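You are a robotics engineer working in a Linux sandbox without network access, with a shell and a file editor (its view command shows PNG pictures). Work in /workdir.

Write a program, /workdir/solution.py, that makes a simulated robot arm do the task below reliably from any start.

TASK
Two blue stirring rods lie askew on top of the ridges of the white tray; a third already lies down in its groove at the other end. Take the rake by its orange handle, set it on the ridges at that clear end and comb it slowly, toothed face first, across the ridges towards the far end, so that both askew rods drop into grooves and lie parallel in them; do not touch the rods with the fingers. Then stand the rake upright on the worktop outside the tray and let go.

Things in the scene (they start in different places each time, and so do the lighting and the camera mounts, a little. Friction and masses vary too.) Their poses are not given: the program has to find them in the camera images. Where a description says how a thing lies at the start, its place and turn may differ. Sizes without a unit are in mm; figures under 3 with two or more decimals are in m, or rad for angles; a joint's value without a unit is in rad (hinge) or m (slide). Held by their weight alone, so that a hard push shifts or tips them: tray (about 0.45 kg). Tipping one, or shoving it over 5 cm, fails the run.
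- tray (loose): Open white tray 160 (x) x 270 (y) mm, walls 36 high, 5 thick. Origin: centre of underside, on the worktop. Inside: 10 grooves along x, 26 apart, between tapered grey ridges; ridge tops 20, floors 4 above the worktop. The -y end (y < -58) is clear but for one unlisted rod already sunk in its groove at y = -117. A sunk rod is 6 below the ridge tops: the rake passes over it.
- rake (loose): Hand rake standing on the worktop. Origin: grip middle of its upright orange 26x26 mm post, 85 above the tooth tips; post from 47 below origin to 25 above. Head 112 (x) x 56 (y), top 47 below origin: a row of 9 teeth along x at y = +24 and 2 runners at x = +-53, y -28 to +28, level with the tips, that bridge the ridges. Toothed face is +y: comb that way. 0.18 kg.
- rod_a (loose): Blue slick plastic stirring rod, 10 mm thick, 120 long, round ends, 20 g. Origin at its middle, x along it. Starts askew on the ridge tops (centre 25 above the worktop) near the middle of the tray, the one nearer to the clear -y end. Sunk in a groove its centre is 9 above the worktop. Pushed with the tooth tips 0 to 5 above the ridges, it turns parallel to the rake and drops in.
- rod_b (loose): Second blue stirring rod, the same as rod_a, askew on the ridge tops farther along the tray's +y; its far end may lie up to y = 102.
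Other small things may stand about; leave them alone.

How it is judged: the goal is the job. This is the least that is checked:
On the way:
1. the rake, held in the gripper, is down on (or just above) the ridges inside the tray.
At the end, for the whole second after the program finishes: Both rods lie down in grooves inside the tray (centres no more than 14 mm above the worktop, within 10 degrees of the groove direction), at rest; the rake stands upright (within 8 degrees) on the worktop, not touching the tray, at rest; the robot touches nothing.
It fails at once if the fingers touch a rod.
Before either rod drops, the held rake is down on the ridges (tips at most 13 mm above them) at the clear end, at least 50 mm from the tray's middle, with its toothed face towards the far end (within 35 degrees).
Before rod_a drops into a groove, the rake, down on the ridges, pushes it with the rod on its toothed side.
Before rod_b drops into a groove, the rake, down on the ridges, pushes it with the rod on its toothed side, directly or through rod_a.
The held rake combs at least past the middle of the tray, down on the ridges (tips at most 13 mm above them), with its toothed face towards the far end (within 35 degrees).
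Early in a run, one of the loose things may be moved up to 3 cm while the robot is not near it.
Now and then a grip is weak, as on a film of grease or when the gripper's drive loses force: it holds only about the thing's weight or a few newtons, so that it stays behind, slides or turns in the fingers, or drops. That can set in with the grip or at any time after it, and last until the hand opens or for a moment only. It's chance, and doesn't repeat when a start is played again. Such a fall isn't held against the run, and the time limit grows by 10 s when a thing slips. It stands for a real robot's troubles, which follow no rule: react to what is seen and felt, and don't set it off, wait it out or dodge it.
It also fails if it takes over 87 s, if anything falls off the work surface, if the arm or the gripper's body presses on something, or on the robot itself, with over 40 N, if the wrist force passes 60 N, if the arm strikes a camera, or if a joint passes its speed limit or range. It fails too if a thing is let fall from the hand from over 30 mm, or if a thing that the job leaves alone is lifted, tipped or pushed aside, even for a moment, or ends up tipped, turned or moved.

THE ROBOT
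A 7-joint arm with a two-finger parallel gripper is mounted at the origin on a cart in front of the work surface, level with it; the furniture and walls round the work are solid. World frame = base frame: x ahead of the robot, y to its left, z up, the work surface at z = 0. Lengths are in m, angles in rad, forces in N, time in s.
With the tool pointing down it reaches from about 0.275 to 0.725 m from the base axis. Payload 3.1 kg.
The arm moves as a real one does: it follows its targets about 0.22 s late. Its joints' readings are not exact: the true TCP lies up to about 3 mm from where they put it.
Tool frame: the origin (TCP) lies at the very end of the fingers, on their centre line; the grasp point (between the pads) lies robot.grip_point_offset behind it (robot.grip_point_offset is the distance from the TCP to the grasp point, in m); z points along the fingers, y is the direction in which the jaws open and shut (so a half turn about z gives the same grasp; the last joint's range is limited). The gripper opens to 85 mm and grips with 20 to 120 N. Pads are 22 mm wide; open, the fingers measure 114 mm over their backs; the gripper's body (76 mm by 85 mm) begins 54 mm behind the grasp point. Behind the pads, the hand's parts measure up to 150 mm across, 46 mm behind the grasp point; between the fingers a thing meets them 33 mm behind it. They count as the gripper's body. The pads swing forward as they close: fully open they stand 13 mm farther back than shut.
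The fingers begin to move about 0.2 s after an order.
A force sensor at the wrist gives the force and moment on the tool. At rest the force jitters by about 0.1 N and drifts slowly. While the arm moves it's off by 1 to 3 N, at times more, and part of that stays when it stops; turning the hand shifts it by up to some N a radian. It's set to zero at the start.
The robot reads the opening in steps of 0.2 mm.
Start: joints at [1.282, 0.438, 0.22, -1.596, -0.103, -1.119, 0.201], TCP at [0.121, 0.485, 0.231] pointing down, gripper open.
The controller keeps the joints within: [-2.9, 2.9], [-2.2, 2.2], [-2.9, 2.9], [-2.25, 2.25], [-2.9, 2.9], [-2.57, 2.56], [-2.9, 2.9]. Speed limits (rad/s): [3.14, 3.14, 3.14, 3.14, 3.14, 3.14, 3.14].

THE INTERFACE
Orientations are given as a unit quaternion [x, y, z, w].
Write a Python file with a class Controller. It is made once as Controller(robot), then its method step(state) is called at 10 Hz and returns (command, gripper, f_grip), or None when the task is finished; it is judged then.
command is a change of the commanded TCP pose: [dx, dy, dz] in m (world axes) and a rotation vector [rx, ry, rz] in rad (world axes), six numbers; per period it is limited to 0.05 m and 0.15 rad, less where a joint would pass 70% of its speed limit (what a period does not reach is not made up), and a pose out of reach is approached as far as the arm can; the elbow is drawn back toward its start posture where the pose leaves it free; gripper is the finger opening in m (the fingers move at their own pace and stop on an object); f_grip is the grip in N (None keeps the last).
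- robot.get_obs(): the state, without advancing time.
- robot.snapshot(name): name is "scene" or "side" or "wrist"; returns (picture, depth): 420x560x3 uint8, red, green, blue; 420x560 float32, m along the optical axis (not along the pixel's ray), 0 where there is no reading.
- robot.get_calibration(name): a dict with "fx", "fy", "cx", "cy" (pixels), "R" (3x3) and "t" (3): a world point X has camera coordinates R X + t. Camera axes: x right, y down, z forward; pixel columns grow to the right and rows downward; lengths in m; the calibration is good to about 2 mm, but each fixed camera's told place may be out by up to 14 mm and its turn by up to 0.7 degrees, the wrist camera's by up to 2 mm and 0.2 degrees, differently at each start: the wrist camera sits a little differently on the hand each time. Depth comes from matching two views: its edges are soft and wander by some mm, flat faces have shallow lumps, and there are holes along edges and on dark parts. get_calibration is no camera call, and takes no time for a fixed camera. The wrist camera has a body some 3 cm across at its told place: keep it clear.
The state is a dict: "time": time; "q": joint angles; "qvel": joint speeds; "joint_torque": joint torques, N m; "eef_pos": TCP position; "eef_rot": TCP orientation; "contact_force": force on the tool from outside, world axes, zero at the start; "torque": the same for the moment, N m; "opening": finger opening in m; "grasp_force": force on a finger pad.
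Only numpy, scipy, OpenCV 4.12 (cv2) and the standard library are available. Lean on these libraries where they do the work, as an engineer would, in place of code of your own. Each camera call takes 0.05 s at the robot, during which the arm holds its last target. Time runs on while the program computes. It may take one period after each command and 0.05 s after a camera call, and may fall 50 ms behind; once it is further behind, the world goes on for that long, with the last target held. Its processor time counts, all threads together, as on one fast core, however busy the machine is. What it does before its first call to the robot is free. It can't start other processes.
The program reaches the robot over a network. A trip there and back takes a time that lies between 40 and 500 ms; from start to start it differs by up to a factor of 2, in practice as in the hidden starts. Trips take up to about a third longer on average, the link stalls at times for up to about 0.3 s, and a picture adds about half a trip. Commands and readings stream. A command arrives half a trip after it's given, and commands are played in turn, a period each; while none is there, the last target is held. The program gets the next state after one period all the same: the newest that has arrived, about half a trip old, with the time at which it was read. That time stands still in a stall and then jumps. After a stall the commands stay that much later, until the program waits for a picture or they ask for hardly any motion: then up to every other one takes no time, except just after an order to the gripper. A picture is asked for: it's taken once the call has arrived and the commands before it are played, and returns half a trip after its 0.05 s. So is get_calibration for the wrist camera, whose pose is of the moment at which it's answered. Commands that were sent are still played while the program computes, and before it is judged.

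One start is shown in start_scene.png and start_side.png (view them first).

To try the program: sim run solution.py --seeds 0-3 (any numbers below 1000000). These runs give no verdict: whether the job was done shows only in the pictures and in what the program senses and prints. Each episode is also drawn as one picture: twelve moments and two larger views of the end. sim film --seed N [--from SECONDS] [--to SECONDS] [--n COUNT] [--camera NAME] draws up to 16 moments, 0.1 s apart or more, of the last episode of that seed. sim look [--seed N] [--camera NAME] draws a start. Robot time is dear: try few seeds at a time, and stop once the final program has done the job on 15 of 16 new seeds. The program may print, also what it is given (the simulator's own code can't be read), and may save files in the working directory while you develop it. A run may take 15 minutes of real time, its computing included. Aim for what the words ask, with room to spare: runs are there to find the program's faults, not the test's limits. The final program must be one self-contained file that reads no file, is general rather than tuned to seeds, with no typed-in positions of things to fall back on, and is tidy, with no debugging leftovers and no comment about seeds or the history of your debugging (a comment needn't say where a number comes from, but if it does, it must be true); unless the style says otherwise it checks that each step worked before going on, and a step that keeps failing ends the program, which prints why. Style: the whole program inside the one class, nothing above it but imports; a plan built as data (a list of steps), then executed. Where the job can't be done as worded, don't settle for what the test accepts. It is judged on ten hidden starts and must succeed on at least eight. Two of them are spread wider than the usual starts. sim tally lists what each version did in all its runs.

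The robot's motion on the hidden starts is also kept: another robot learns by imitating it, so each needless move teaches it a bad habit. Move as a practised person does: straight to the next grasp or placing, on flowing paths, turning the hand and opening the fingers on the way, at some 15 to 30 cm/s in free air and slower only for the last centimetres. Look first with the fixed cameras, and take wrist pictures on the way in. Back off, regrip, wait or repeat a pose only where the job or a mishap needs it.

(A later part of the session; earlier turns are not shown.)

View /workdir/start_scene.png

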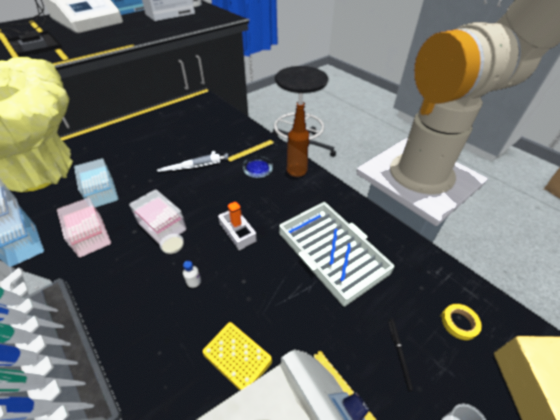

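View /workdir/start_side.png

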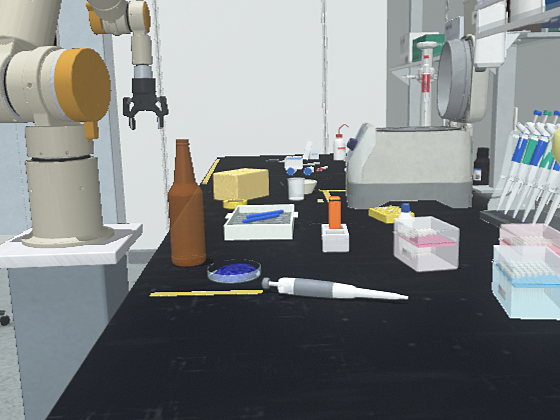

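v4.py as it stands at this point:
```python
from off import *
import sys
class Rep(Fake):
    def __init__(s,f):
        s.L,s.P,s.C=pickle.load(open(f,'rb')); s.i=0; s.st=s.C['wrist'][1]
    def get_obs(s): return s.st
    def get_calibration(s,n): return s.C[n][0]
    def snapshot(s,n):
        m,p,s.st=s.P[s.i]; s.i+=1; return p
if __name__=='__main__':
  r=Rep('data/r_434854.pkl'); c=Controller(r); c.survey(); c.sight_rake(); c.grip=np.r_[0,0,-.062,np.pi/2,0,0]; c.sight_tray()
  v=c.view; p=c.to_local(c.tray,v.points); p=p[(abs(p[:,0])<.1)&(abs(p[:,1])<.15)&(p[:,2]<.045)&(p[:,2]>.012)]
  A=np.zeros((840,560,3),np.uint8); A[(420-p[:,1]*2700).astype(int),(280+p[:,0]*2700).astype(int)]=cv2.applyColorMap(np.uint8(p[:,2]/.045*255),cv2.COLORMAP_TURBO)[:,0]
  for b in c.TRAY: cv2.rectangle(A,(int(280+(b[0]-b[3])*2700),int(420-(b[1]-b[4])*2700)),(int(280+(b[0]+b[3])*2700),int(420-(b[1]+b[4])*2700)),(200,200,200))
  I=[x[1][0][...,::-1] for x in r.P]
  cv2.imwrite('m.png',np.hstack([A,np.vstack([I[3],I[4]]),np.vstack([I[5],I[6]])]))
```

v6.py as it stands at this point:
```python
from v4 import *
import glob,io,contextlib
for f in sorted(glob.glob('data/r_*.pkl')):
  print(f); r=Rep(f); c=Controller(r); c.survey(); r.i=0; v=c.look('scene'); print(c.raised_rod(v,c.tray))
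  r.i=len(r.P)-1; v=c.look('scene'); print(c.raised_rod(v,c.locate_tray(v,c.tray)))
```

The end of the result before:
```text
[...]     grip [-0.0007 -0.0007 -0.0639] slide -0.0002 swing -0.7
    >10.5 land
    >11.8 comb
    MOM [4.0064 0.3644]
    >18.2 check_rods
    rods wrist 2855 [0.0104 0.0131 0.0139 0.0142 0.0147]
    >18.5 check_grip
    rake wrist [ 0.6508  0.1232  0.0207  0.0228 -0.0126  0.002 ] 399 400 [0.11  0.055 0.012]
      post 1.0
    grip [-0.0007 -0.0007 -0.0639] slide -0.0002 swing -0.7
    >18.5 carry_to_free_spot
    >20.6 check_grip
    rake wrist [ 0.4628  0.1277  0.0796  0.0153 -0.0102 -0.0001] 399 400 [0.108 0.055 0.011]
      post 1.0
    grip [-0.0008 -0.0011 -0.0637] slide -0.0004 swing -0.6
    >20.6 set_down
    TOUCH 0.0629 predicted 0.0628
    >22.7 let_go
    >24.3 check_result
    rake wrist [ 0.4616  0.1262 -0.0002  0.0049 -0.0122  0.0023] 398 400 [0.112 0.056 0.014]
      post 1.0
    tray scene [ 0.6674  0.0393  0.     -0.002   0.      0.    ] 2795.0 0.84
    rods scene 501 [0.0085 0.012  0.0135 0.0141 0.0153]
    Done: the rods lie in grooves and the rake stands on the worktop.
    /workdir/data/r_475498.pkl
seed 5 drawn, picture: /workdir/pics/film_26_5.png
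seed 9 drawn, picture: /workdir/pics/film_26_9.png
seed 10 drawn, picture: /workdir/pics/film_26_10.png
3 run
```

```bash
cd /workdir; sim film --seed 10 --from 13.5 --to 19.5 --n 16 --camera wrist; sim film --seed 10 --from 19.5 --to 28 --n 16 --camera wrist; python3 - <<'E'
from v4 import *
import glob,io,contextlib
# initial and final rod layouts in the tray frame
A=np.zeros((2*560,6*320,3),np.uint8)
fs=sorted(glob.glob('data/r_*.pkl'))
for k,f in enumerate(fs):
  with contextlib.redirect_stdout(io.StringIO()):
    r=Rep(f); c=Controller(r); c.survey()
  for i,col in ((len(r.P)-1,(0,200,0)),(0,(255,200,0))):
    if r.P[i][0]!='scene': continue
    with contextlib.redirect_stdout(io.StringIO()):
      r.i=i; v=c.look('scene'); t=c.locate_tray(v,c.tray)
    p=c.to_local(t,v.points[v.blue]); p=p[(abs(p)<[.08,.135,.05]).all(1)]
    ox,oy=160+320*(k%6),280+560*(k//6)
    for q in p: cv2.circle(A,(int(ox+q[0]*1900),int(oy-q[1]*1900)),1,col,-1)
  for b in c.TRAY[1:]: cv2.rectangle(A,(int(ox+(b[0]-b[3])*1900),int(oy-b[1]*1900)),(int(ox+(b[0]+b[3])*1900),int(oy-b[1]*1900)),(90,90,90))
  cv2.putText(A,f[7:13],(ox-100,oy+200),0,.8,(255,255,255))
cv2.imwrite('m.png',A)
E
```

View /workdir/pics/part_6_10.png

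View /workdir/pics/part_7_10.png

View /workdir/m.png

```text
picture: /workdir/pics/part_6_10.png
picture: /workdir/pics/part_7_10.png
```

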